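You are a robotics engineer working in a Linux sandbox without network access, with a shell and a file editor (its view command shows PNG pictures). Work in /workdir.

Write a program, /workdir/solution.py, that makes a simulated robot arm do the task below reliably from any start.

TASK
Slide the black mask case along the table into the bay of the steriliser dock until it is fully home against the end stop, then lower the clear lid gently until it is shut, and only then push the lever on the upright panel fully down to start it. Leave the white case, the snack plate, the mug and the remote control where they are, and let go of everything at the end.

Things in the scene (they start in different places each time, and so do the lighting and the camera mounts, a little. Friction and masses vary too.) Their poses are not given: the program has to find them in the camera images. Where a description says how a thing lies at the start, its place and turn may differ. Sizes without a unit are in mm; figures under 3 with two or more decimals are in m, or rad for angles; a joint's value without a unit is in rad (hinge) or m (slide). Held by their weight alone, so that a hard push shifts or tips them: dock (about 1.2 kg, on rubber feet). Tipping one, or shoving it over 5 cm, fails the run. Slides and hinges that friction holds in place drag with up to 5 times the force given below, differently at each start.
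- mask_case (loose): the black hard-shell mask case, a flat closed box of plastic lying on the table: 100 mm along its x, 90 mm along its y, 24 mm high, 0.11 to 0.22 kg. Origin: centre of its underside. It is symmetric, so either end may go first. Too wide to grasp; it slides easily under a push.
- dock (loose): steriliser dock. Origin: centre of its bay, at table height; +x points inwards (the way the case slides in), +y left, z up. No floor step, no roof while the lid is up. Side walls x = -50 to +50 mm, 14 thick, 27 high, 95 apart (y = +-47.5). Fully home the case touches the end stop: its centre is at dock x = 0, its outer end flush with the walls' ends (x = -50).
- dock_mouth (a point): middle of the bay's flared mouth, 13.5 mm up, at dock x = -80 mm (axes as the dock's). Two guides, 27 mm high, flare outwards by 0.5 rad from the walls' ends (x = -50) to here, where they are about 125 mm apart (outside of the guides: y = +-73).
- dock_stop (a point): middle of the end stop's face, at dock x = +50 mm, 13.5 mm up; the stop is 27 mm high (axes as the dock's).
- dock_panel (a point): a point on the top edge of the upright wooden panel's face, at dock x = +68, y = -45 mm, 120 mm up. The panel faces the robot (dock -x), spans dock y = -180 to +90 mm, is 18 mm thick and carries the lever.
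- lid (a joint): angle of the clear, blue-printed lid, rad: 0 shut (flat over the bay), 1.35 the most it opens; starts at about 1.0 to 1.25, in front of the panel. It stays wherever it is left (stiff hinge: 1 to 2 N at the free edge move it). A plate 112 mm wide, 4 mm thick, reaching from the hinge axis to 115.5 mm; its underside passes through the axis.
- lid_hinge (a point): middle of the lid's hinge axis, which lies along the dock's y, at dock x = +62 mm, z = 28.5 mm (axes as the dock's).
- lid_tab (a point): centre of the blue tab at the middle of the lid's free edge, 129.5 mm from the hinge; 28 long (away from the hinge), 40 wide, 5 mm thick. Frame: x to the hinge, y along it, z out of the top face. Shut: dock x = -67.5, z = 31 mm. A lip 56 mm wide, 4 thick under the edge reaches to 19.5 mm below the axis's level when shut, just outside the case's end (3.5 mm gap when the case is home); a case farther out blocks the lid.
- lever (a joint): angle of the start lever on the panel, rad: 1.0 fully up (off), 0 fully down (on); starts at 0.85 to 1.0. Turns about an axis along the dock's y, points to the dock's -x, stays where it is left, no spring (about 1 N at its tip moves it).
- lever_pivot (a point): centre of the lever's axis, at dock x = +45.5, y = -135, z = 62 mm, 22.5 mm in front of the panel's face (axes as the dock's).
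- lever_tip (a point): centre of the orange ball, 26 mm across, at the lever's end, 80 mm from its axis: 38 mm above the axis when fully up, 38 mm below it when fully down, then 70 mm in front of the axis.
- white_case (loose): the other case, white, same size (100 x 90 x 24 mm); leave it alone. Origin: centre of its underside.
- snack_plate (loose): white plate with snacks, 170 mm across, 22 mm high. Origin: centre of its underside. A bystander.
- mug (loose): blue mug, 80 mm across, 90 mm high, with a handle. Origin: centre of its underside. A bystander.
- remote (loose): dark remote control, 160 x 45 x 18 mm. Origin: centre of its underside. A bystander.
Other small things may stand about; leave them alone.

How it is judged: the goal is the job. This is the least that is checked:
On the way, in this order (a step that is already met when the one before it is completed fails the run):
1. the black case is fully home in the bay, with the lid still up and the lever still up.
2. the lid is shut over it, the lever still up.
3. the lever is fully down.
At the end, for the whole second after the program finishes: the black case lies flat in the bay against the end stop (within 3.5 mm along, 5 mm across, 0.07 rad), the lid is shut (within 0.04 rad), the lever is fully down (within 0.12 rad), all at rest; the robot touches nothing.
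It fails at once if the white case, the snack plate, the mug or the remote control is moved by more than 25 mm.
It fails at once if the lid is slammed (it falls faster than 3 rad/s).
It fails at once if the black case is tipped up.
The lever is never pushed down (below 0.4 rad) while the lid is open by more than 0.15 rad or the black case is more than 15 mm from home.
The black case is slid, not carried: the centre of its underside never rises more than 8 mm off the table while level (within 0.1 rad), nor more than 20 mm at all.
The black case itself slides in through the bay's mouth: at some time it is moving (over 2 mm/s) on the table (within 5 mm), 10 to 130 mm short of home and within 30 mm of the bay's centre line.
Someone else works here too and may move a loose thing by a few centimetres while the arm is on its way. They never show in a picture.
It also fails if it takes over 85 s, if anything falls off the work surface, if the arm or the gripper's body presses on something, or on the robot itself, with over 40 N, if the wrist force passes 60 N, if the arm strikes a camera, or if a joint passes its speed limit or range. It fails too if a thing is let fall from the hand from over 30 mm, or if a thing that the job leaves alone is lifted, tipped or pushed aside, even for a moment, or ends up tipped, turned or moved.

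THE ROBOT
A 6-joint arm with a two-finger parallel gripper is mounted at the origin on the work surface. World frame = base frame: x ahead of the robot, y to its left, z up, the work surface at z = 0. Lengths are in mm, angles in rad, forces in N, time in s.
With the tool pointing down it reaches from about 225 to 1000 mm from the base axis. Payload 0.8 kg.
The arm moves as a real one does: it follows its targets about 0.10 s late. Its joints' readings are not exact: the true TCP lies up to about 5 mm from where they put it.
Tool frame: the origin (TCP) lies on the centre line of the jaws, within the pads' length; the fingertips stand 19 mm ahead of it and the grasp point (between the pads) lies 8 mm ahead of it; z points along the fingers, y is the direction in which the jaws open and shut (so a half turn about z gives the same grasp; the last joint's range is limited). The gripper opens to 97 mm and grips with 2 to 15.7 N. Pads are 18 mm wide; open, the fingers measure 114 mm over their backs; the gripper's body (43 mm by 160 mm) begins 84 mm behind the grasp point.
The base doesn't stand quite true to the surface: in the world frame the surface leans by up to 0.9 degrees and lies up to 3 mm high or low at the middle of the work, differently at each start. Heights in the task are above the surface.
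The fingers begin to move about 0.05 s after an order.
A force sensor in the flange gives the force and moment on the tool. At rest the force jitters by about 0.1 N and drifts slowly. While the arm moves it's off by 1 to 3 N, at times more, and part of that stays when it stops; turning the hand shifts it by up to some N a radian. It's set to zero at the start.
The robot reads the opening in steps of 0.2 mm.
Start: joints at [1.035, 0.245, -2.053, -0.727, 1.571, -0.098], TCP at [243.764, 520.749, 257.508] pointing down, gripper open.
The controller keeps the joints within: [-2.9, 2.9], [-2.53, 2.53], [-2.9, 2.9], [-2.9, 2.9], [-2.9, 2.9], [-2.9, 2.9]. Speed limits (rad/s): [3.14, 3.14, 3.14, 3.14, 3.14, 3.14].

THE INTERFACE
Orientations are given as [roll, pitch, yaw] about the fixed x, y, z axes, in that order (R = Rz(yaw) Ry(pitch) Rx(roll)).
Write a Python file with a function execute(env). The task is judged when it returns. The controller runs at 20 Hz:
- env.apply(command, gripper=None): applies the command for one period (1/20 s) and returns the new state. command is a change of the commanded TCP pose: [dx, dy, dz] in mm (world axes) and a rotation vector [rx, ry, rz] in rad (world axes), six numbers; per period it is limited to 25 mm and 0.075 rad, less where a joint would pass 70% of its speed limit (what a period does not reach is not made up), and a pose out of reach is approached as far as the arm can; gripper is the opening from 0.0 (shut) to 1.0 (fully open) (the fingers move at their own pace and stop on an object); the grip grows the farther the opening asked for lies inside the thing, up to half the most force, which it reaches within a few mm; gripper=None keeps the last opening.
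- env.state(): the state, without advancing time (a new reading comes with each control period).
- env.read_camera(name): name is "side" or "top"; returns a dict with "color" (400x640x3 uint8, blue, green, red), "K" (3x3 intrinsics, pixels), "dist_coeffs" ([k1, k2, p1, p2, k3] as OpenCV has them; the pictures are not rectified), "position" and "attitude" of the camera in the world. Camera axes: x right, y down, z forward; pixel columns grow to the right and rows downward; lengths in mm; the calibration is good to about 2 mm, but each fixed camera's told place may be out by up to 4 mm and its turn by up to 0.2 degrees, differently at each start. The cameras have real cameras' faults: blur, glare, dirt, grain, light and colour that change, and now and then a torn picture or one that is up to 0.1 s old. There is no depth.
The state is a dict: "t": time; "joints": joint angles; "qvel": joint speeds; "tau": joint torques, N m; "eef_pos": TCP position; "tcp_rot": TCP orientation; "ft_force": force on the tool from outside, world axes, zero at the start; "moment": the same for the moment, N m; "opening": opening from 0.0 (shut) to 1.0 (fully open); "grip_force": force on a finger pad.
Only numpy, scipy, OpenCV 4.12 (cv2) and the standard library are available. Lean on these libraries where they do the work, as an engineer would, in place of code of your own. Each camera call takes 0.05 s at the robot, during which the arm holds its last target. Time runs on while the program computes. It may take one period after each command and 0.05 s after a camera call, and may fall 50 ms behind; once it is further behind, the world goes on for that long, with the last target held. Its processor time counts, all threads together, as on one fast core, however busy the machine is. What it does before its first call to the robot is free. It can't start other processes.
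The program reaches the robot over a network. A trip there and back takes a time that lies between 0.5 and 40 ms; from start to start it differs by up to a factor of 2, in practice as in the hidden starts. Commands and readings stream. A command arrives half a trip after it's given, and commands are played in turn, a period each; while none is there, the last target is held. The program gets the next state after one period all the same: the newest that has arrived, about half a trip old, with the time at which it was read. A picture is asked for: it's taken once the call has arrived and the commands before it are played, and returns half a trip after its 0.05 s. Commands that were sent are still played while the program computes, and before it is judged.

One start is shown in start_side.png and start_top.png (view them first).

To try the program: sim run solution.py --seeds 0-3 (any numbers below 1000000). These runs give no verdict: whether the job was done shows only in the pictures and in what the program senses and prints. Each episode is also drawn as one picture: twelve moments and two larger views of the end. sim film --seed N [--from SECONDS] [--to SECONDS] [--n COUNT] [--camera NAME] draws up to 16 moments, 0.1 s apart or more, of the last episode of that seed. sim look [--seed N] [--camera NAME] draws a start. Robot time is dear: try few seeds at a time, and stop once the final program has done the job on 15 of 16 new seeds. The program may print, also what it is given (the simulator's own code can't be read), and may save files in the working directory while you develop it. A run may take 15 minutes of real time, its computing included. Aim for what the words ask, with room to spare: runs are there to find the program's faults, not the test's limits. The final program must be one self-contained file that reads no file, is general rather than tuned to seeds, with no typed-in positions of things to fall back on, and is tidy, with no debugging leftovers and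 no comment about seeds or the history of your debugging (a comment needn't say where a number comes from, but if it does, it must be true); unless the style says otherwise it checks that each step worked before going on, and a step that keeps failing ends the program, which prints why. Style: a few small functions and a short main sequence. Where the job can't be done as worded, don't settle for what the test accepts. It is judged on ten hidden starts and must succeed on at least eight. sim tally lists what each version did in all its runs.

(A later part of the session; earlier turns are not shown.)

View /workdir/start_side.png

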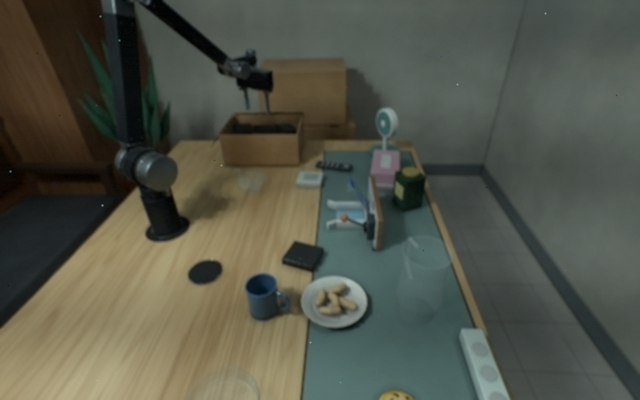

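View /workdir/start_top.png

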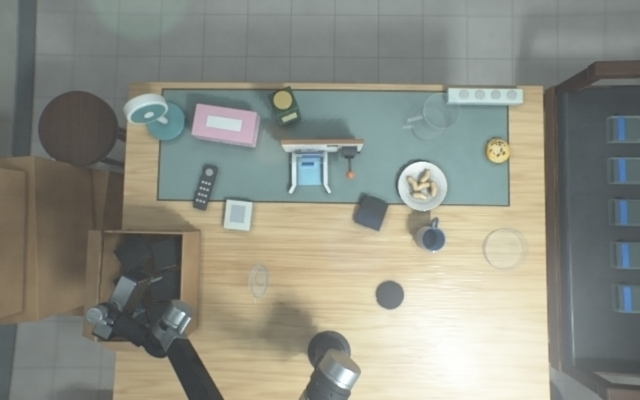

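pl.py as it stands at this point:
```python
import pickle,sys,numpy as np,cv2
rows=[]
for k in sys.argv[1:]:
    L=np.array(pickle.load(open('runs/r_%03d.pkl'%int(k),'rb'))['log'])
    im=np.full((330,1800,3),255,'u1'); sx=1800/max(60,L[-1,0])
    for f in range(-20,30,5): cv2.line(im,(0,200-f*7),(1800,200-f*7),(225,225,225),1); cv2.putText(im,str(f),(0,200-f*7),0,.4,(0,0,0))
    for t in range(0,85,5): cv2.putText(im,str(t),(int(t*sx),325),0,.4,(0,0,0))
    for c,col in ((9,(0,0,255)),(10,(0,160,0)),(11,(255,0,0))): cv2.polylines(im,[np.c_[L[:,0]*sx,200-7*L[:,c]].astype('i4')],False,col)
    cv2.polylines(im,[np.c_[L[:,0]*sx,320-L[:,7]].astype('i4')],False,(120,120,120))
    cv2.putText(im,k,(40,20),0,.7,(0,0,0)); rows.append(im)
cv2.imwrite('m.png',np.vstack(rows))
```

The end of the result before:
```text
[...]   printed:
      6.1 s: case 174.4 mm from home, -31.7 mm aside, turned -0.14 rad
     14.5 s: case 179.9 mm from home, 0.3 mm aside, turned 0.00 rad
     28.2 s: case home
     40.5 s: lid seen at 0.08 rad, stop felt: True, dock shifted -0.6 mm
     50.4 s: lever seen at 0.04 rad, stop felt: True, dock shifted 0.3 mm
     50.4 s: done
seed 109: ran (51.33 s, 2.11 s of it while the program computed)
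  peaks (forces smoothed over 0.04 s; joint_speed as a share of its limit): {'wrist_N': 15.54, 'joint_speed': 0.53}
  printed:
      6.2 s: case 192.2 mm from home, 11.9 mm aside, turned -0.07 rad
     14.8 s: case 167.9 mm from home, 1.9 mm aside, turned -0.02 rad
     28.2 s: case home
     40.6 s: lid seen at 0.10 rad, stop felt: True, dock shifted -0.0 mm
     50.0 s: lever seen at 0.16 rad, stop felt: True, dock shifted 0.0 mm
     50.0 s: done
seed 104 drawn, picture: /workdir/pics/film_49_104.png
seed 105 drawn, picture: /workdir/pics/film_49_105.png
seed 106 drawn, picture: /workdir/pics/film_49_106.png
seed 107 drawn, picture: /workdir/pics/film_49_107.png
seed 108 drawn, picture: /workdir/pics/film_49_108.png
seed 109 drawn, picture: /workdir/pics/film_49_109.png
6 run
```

```bash
cd /workdir; python3 -c "
import cv2,numpy as np
im=[cv2.resize(cv2.imread('pics/film_49_%d.png'%s)[870:1050,820:1060],None,fx=2.6,fy=2.6,interpolation=cv2.INTER_CUBIC) for s in range(104,110)]
cv2.imwrite('m.png',np.vstack([np.hstack(im[:3]),np.hstack(im[3:])]))"
cat solution.py dbg_tail.py > dbg.py; sim run dbg.py --seeds 109; python3 pl.py 14; cp m.png m2.png; python3 -c "
import cv2,numpy as np
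im=[cv2.resize(cv2.imread('pics/film_49_%d.png'%s)[870:1050,820:1060],None,fx=2.6,fy=2.6,interpolation=cv2.INTER_CUBIC) for s in range(104,110)]
cv2.imwrite('m.png',np.vstack([np.hstack(im[:3]),np.hstack(im[3:])]))"
```

View /workdir/m.png

View /workdir/m2.png

```text
seed 109: ran (50.88 s, 1.7 s of it while the program computed)
  peaks (forces smoothed over 0.04 s; joint_speed as a share of its limit): {'wrist_N': 13.16, 'joint_speed': 0.53}
  printed:
          0.5 see_dock [633.98 -14.2    0.03]
          0.8 see_case [441.48  -8.48  -0.04]
          5.6 see_dock [633.79 -14.5    0.03]
          5.9 see_case [441.46  -8.71  -0.04]
      5.9 s: case 192.1 mm from home, 11.9 mm aside, turned -0.07 rad
          side check 0.111 0.095 [ 1.13 18.56 -0.  ] [-3.19 -0.33  0.02]
          9.4 felt [442.5  -8.5  29.7  -0. ] [-1.6  0.6  7.8] offset [0. 0. 0. 0.]
          14.0 see_dock [633.98 -14.2    0.03]
          14.3 see_case [466.43 -17.67   0.02]
     14.3 s: case 167.6 mm from home, 1.9 mm aside, turned -0.02 rad
          23.7 felt [576.2 -15.7  11.7   0. ] [-5.2 -0.6  4.8] offset [0.  0.  6.1 0. ]
          25.0 felt [576.5 -15.7  11.4   0. ] [-6.8  0.4  4.9] offset [0.  0.  6.1 0. ]
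          25.5 push_home 1.46
          27.5 see_dock [634.   -15.     0.03]
     27.7 s: case home
          sweep drag 0.9796213098516724
          37.9 felt [578.6 -16.5  34.4   0. ] [-2.7  0.8  9. ] offset [1.5 0.  6.1 0. ]
          39.8 see_dock [633.99 -14.7    0.03]
     40.1 s: lid seen at 0.10 rad, stop felt: True, dock shifted -0.0 mm
          sweep drag 1.678040818857285
          46.9 felt [ 608.5 -150.6   37.5    0. ] [-7.   1.1  8. ] offset [1.5 0.  6.1 0. ]
          49.2 see_dock [633.99 -14.7    0.03]
     49.6 s: lever seen at 0.16 rad, stop felt: True, dock shifted 0.0 mm
     49.6 s: done
seed 109 drawn, picture: /workdir/pics/film_50_109.png
1 run
```

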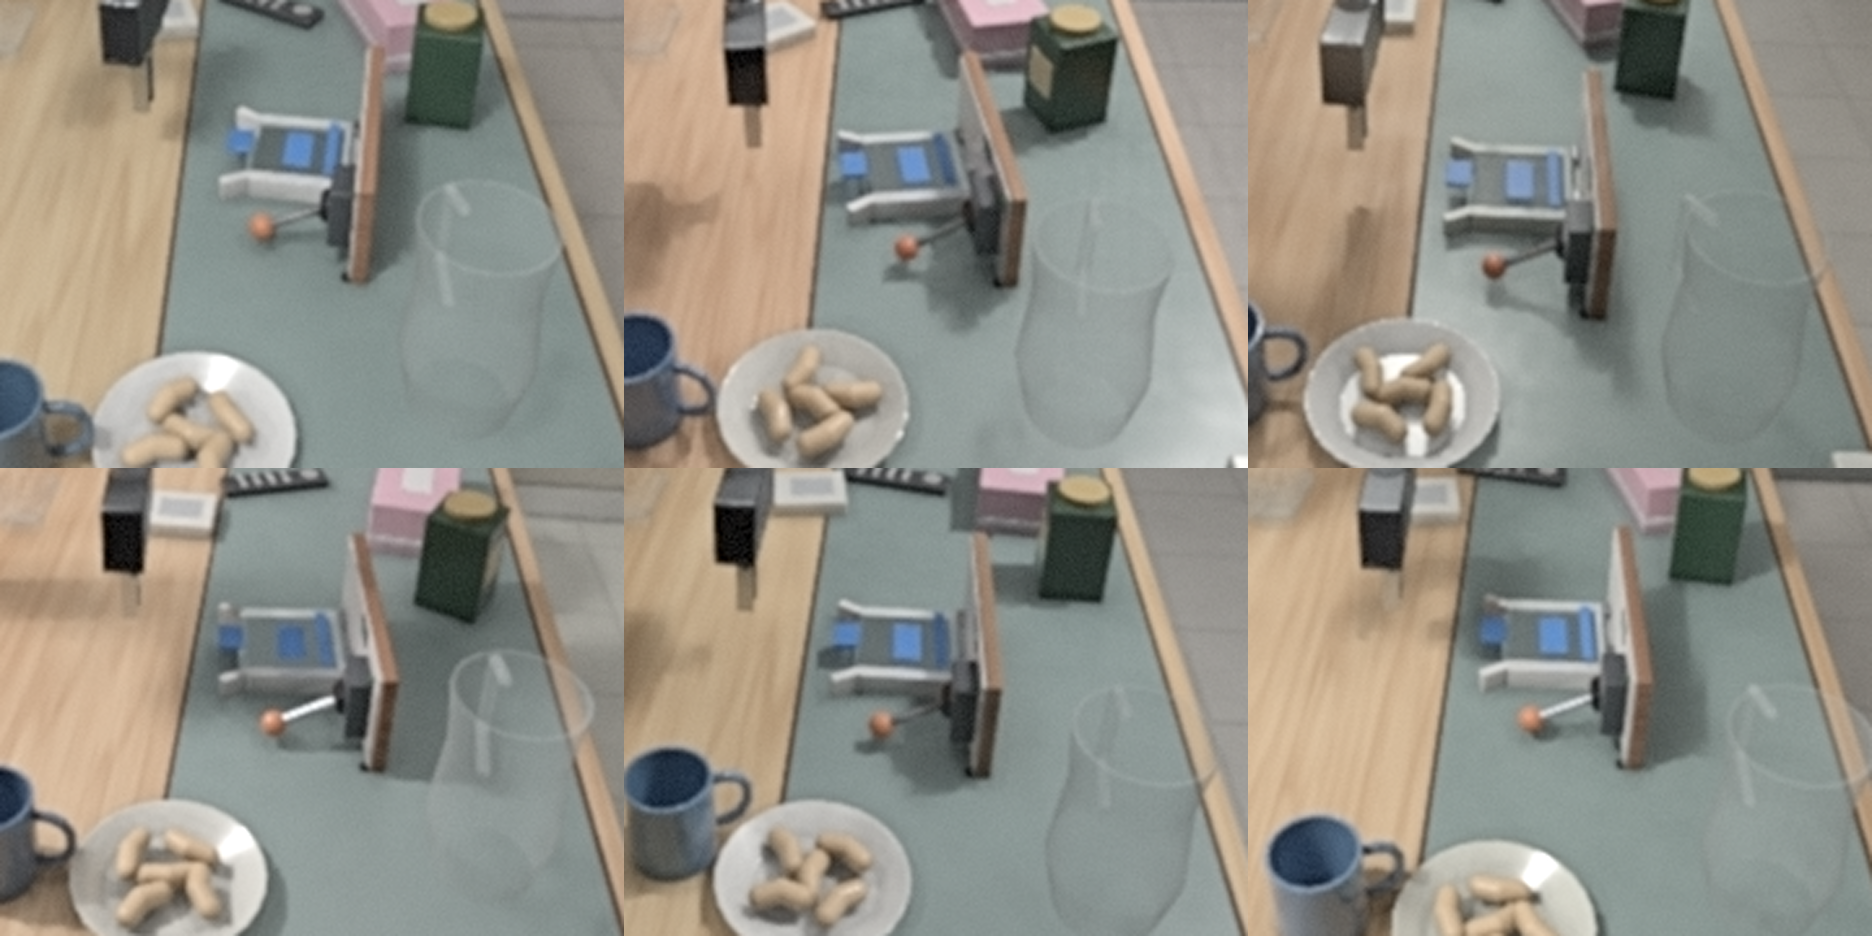

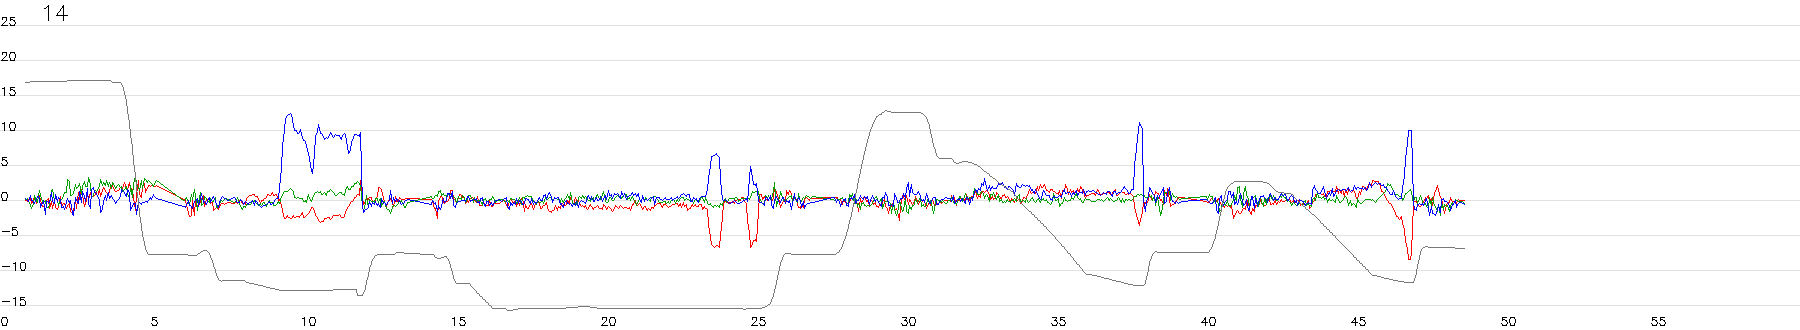

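```bash
cd /workdir; sim run solution.py --seeds 110-115; sim tally | tail -15; python3 -c "
import cv2,numpy as np,glob
im=[]
for s in range(100,116):
    f=sorted(glob.glob('pics/film_*_%d.png'%s))[0]; a=cv2.imread(f)
    im.append(np.hstack([a[790:980,130:480],a[870:1060,790:1060]]))
im+= [im[0]*0]*2
cv2.imwrite('m.png',np.vstack([np.hstack(im[i:i+3]) for i in range(0,18,3)]))"
```

View /workdir/m.png

```text
seed 110: ran (66.09 s, 3.88 s of it while the program computed)
  peaks (forces smoothed over 0.04 s; joint_speed as a share of its limit): {'wrist_N': 18.79, 'joint_speed': 0.45}
  printed:
      6.2 s: case 183.3 mm from home, -0.6 mm aside, turned -0.37 rad
     15.0 s: case 181.9 mm from home, 1.5 mm aside, turned -0.32 rad
     23.6 s: case 182.7 mm from home, 1.5 mm aside, turned -0.28 rad
     32.0 s: case 179.4 mm from home, 2.5 mm aside, turned -0.25 rad
     40.3 s: case 180.0 mm from home, 1.8 mm aside, turned -0.23 rad
     49.0 s: case 178.5 mm from home, 1.7 mm aside, turned -0.22 rad
     57.3 s: case 179.7 mm from home, 1.5 mm aside, turned -0.17 rad
     64.8 s: giving up: the case does not go home
seed 111: ran (52.47 s, 2.35 s of it while the program computed)
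  peaks (forces smoothed over 0.04 s; joint_speed as a share of its limit): {'wrist_N': 24.12, 'joint_speed': 0.58}
  printed:
      6.3 s: case 197.5 mm from home, -40.8 mm aside, turned -0.59 rad
     15.8 s: case 175.7 mm from home, 0.6 mm aside, turned -0.03 rad
     28.9 s: case home
     41.3 s: lid seen at 0.06 rad, stop felt: True, dock shifted 0.0 mm
     51.2 s: lever seen at 0.06 rad, stop felt: True, dock shifted 0.0 mm
     51.2 s: done
seed 112: ran (60.46 s, 2.68 s of it while the program computed)
  peaks (forces smoothed over 0.04 s; joint_speed as a share of its limit): {'wrist_N': 14.34, 'joint_speed': 0.52}
  printed:
      6.1 s: case 167.1 mm from home, -70.9 mm aside, turned -0.07 rad
     15.2 s: case 167.0 mm from home, -0.6 mm aside, turned 0.07 rad
     23.7 s: case 169.7 mm from home, -1.5 mm aside, turned -0.03 rad
     37.2 s: case home
     49.5 s: lid seen at -0.04 rad, stop felt: True, dock shifted 0.0 mm
     59.1 s: lever seen at -0.08 rad, stop felt: True, dock shifted 0.0 mm
     59.1 s: done
seed 113: ran (53.75 s, 2.27 s of it while the program computed)
  peaks (forces smoothed over 0.04 s; joint_speed as a share of its limit): {'wrist_N': 25.69, 'joint_speed': 0.56}
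  printed:
      6.3 s: case 214.8 mm from home, -90.5 mm aside, turned 0.41 rad
     16.8 s: case 173.4 mm from home, -1.5 mm aside, turned 0.02 rad
     29.7 s: case home
     42.3 s: lid seen at 0.02 rad, stop felt: True, dock shifted 0.0 mm
     52.4 s: lever seen at 0.08 rad, stop felt: True, dock shifted 0.3 mm
     52.4 s: done
seed 114: ran (70.08 s, 2.12 s of it while the program computed)
  peaks (forces smoothed over 0.04 s; joint_speed as a share of its limit): {'wrist_N': 23.67, 'joint_speed': 0.43}
  printed:
      6.8 s: case 104.5 mm from home, -267.4 mm aside, turned -0.08 rad
     24.4 s: case 168.4 mm from home, -3.5 mm aside, turned -0.10 rad
     33.1 s: case 167.5 mm from home, -0.3 mm aside, turned -0.03 rad
     46.8 s: case home
     59.2 s: lid seen at 0.06 rad, stop felt: True, dock shifted -0.3 mm
     68.8 s: lever seen at 0.10 rad, stop felt: True, dock shifted 0.2 mm
     68.8 s: done
seed 115: ran (53.36 s, 1.51 s of it while the program computed)
  peaks (forces smoothed over 0.04 s; joint_speed as a share of its limit): {'wrist_N': 13.3, 'joint_speed': 0.6}
  printed:
      6.3 s: case 228.3 mm from home, -77.1 mm aside, turned 0.00 rad
     15.9 s: case 182.9 mm from home, -0.1 mm aside, turned -0.01 rad
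     29.7 s: case home
     42.3 s: lid seen at -0.04 rad, stop felt: True, dock shifted 0.0 mm
     52.0 s: lever seen at -0.04 rad, stop felt: True, dock shifted 0.0 mm
     52.0 s: done
seed 110 drawn, picture: /workdir/pics/film_56_110.png
seed 111 drawn, picture: /workdir/pics/film_56_111.png
seed 112 drawn, picture: /workdir/pics/film_56_112.png
seed 113 drawn, picture: /workdir/pics/film_56_113.png
seed 114 drawn, picture: /workdir/pics/film_56_114.png
seed 115 drawn, picture: /workdir/pics/film_56_115.png
6 run
version 1, probe.py: 2 runs, on seeds 0-1; peak wrist force 0 N, highest fall 0 mm, largest shift of a thing to be left alone 0 mm
version 2, probe.py: 22 runs, on seeds 2-23; peak wrist force 0 N, highest fall 0 mm, largest shift of a thing to be left alone 0 mm
version 3, probe.py: 1 runs, on seeds 4; peak wrist force 13 N, highest fall 0 mm, largest shift of a thing to be left alone 0 mm
version 4, dbg.py: 1 runs, on seeds 5; peak wrist force 23 N, highest fall 0 mm, largest shift of a thing to be left alone 0 mm
version 5, dbg.py: 4 runs, on seeds 3,11-12,22; peak wrist force 28 N, highest fall 0 mm, largest shift of a thing to be left alone 0 mm
version 6, dbg.py: 3 runs, on seeds 3,12,22; peak wrist force 22 N, highest fall 0 mm, largest shift of a thing to be left alone 0 mm
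version 7, dbg.py: 4 runs, on seeds 6,11-12,19; peak wrist force 22 N, highest fall 0 mm, largest shift of a thing to be left alone 0 mm
version 8, dbg.py: 1 runs, on seeds 13; peak wrist force 32 N, highest fall 0 mm, largest shift of a thing to be left alone 0 mm
version 9, dbg.py: 1 runs, on seeds 16; peak wrist force 18 N, highest fall 0 mm, largest shift of a thing to be left alone 0 mm
version 10, solution.py as it stands: 16 runs, on seeds 100-115; peak wrist force 26 N, highest fall 0 mm, largest shift of a thing to be left alone 0 mm
version 11, dbg.py: 1 runs, on seeds 109; peak wrist force 13 N, highest fall 0 mm, largest shift of a thing to be left alone 0 mm
```

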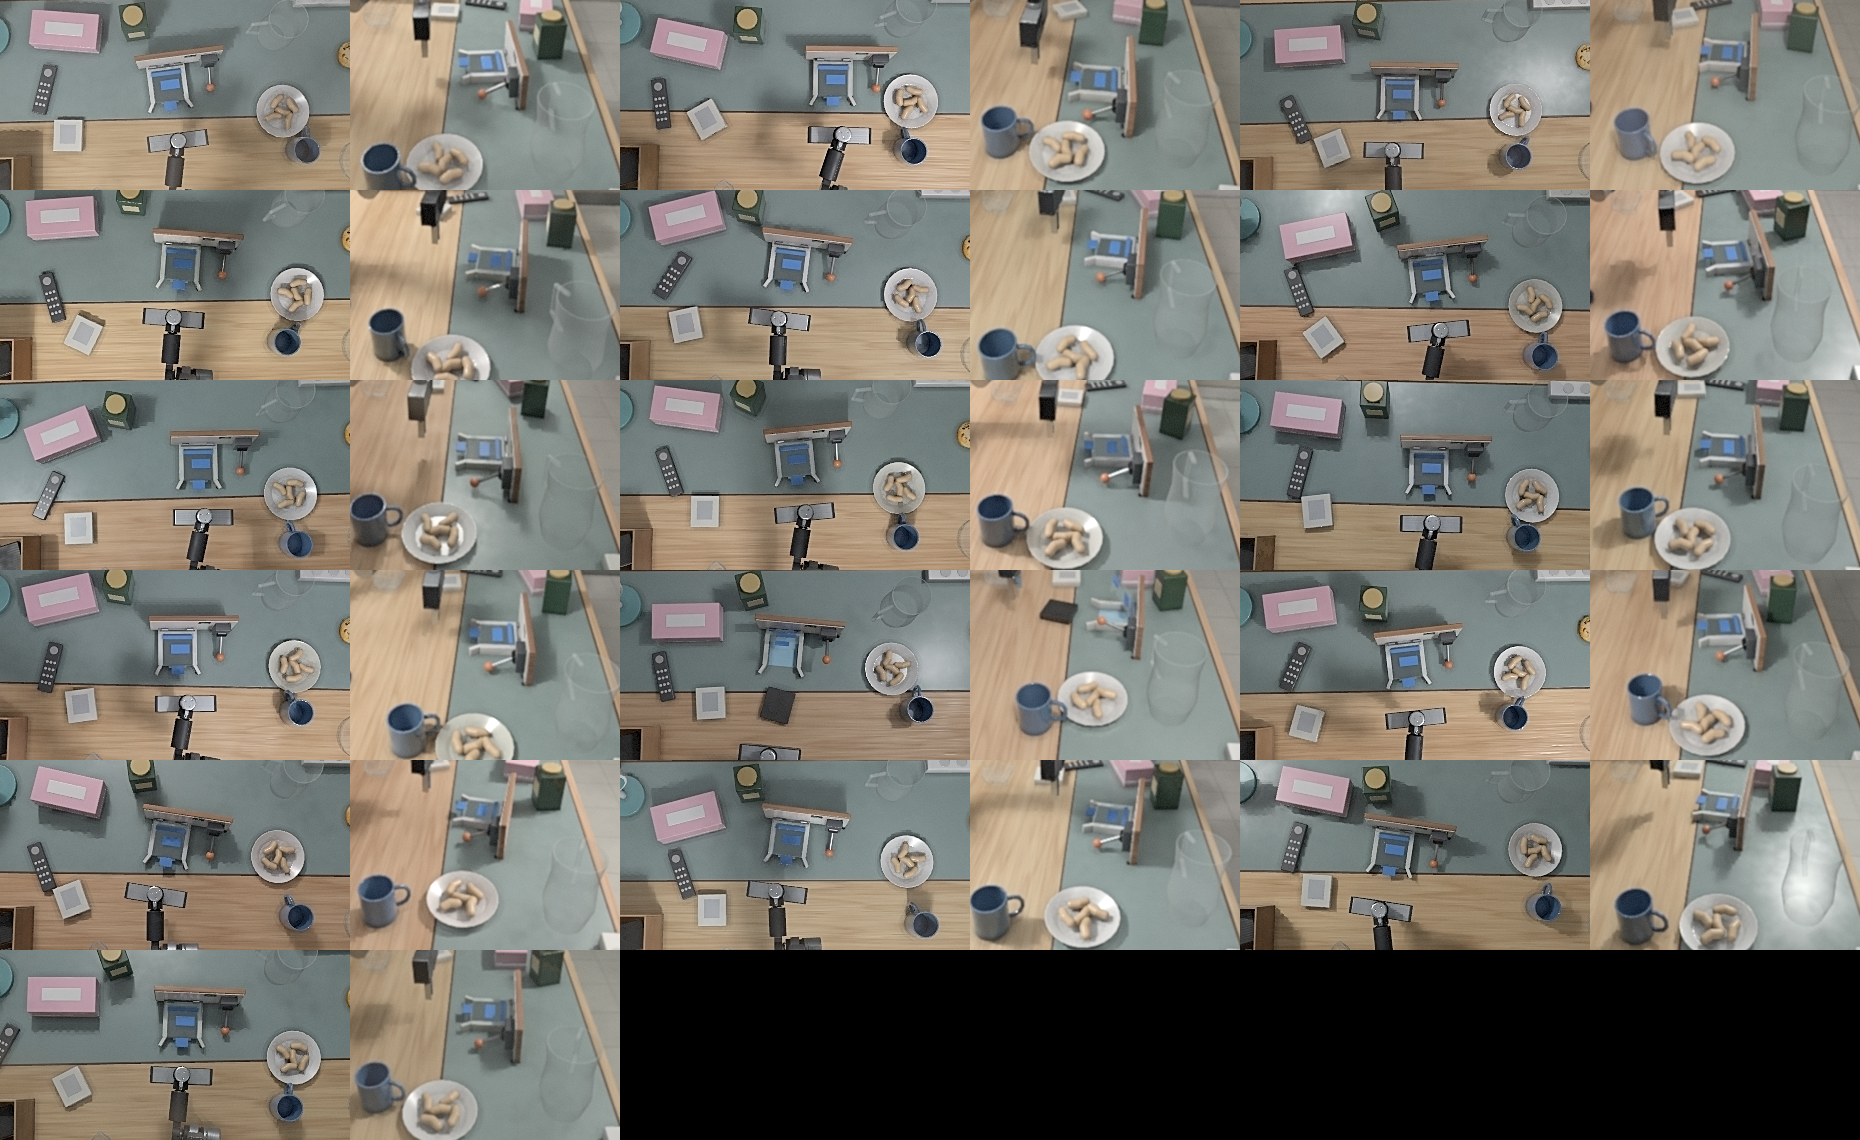

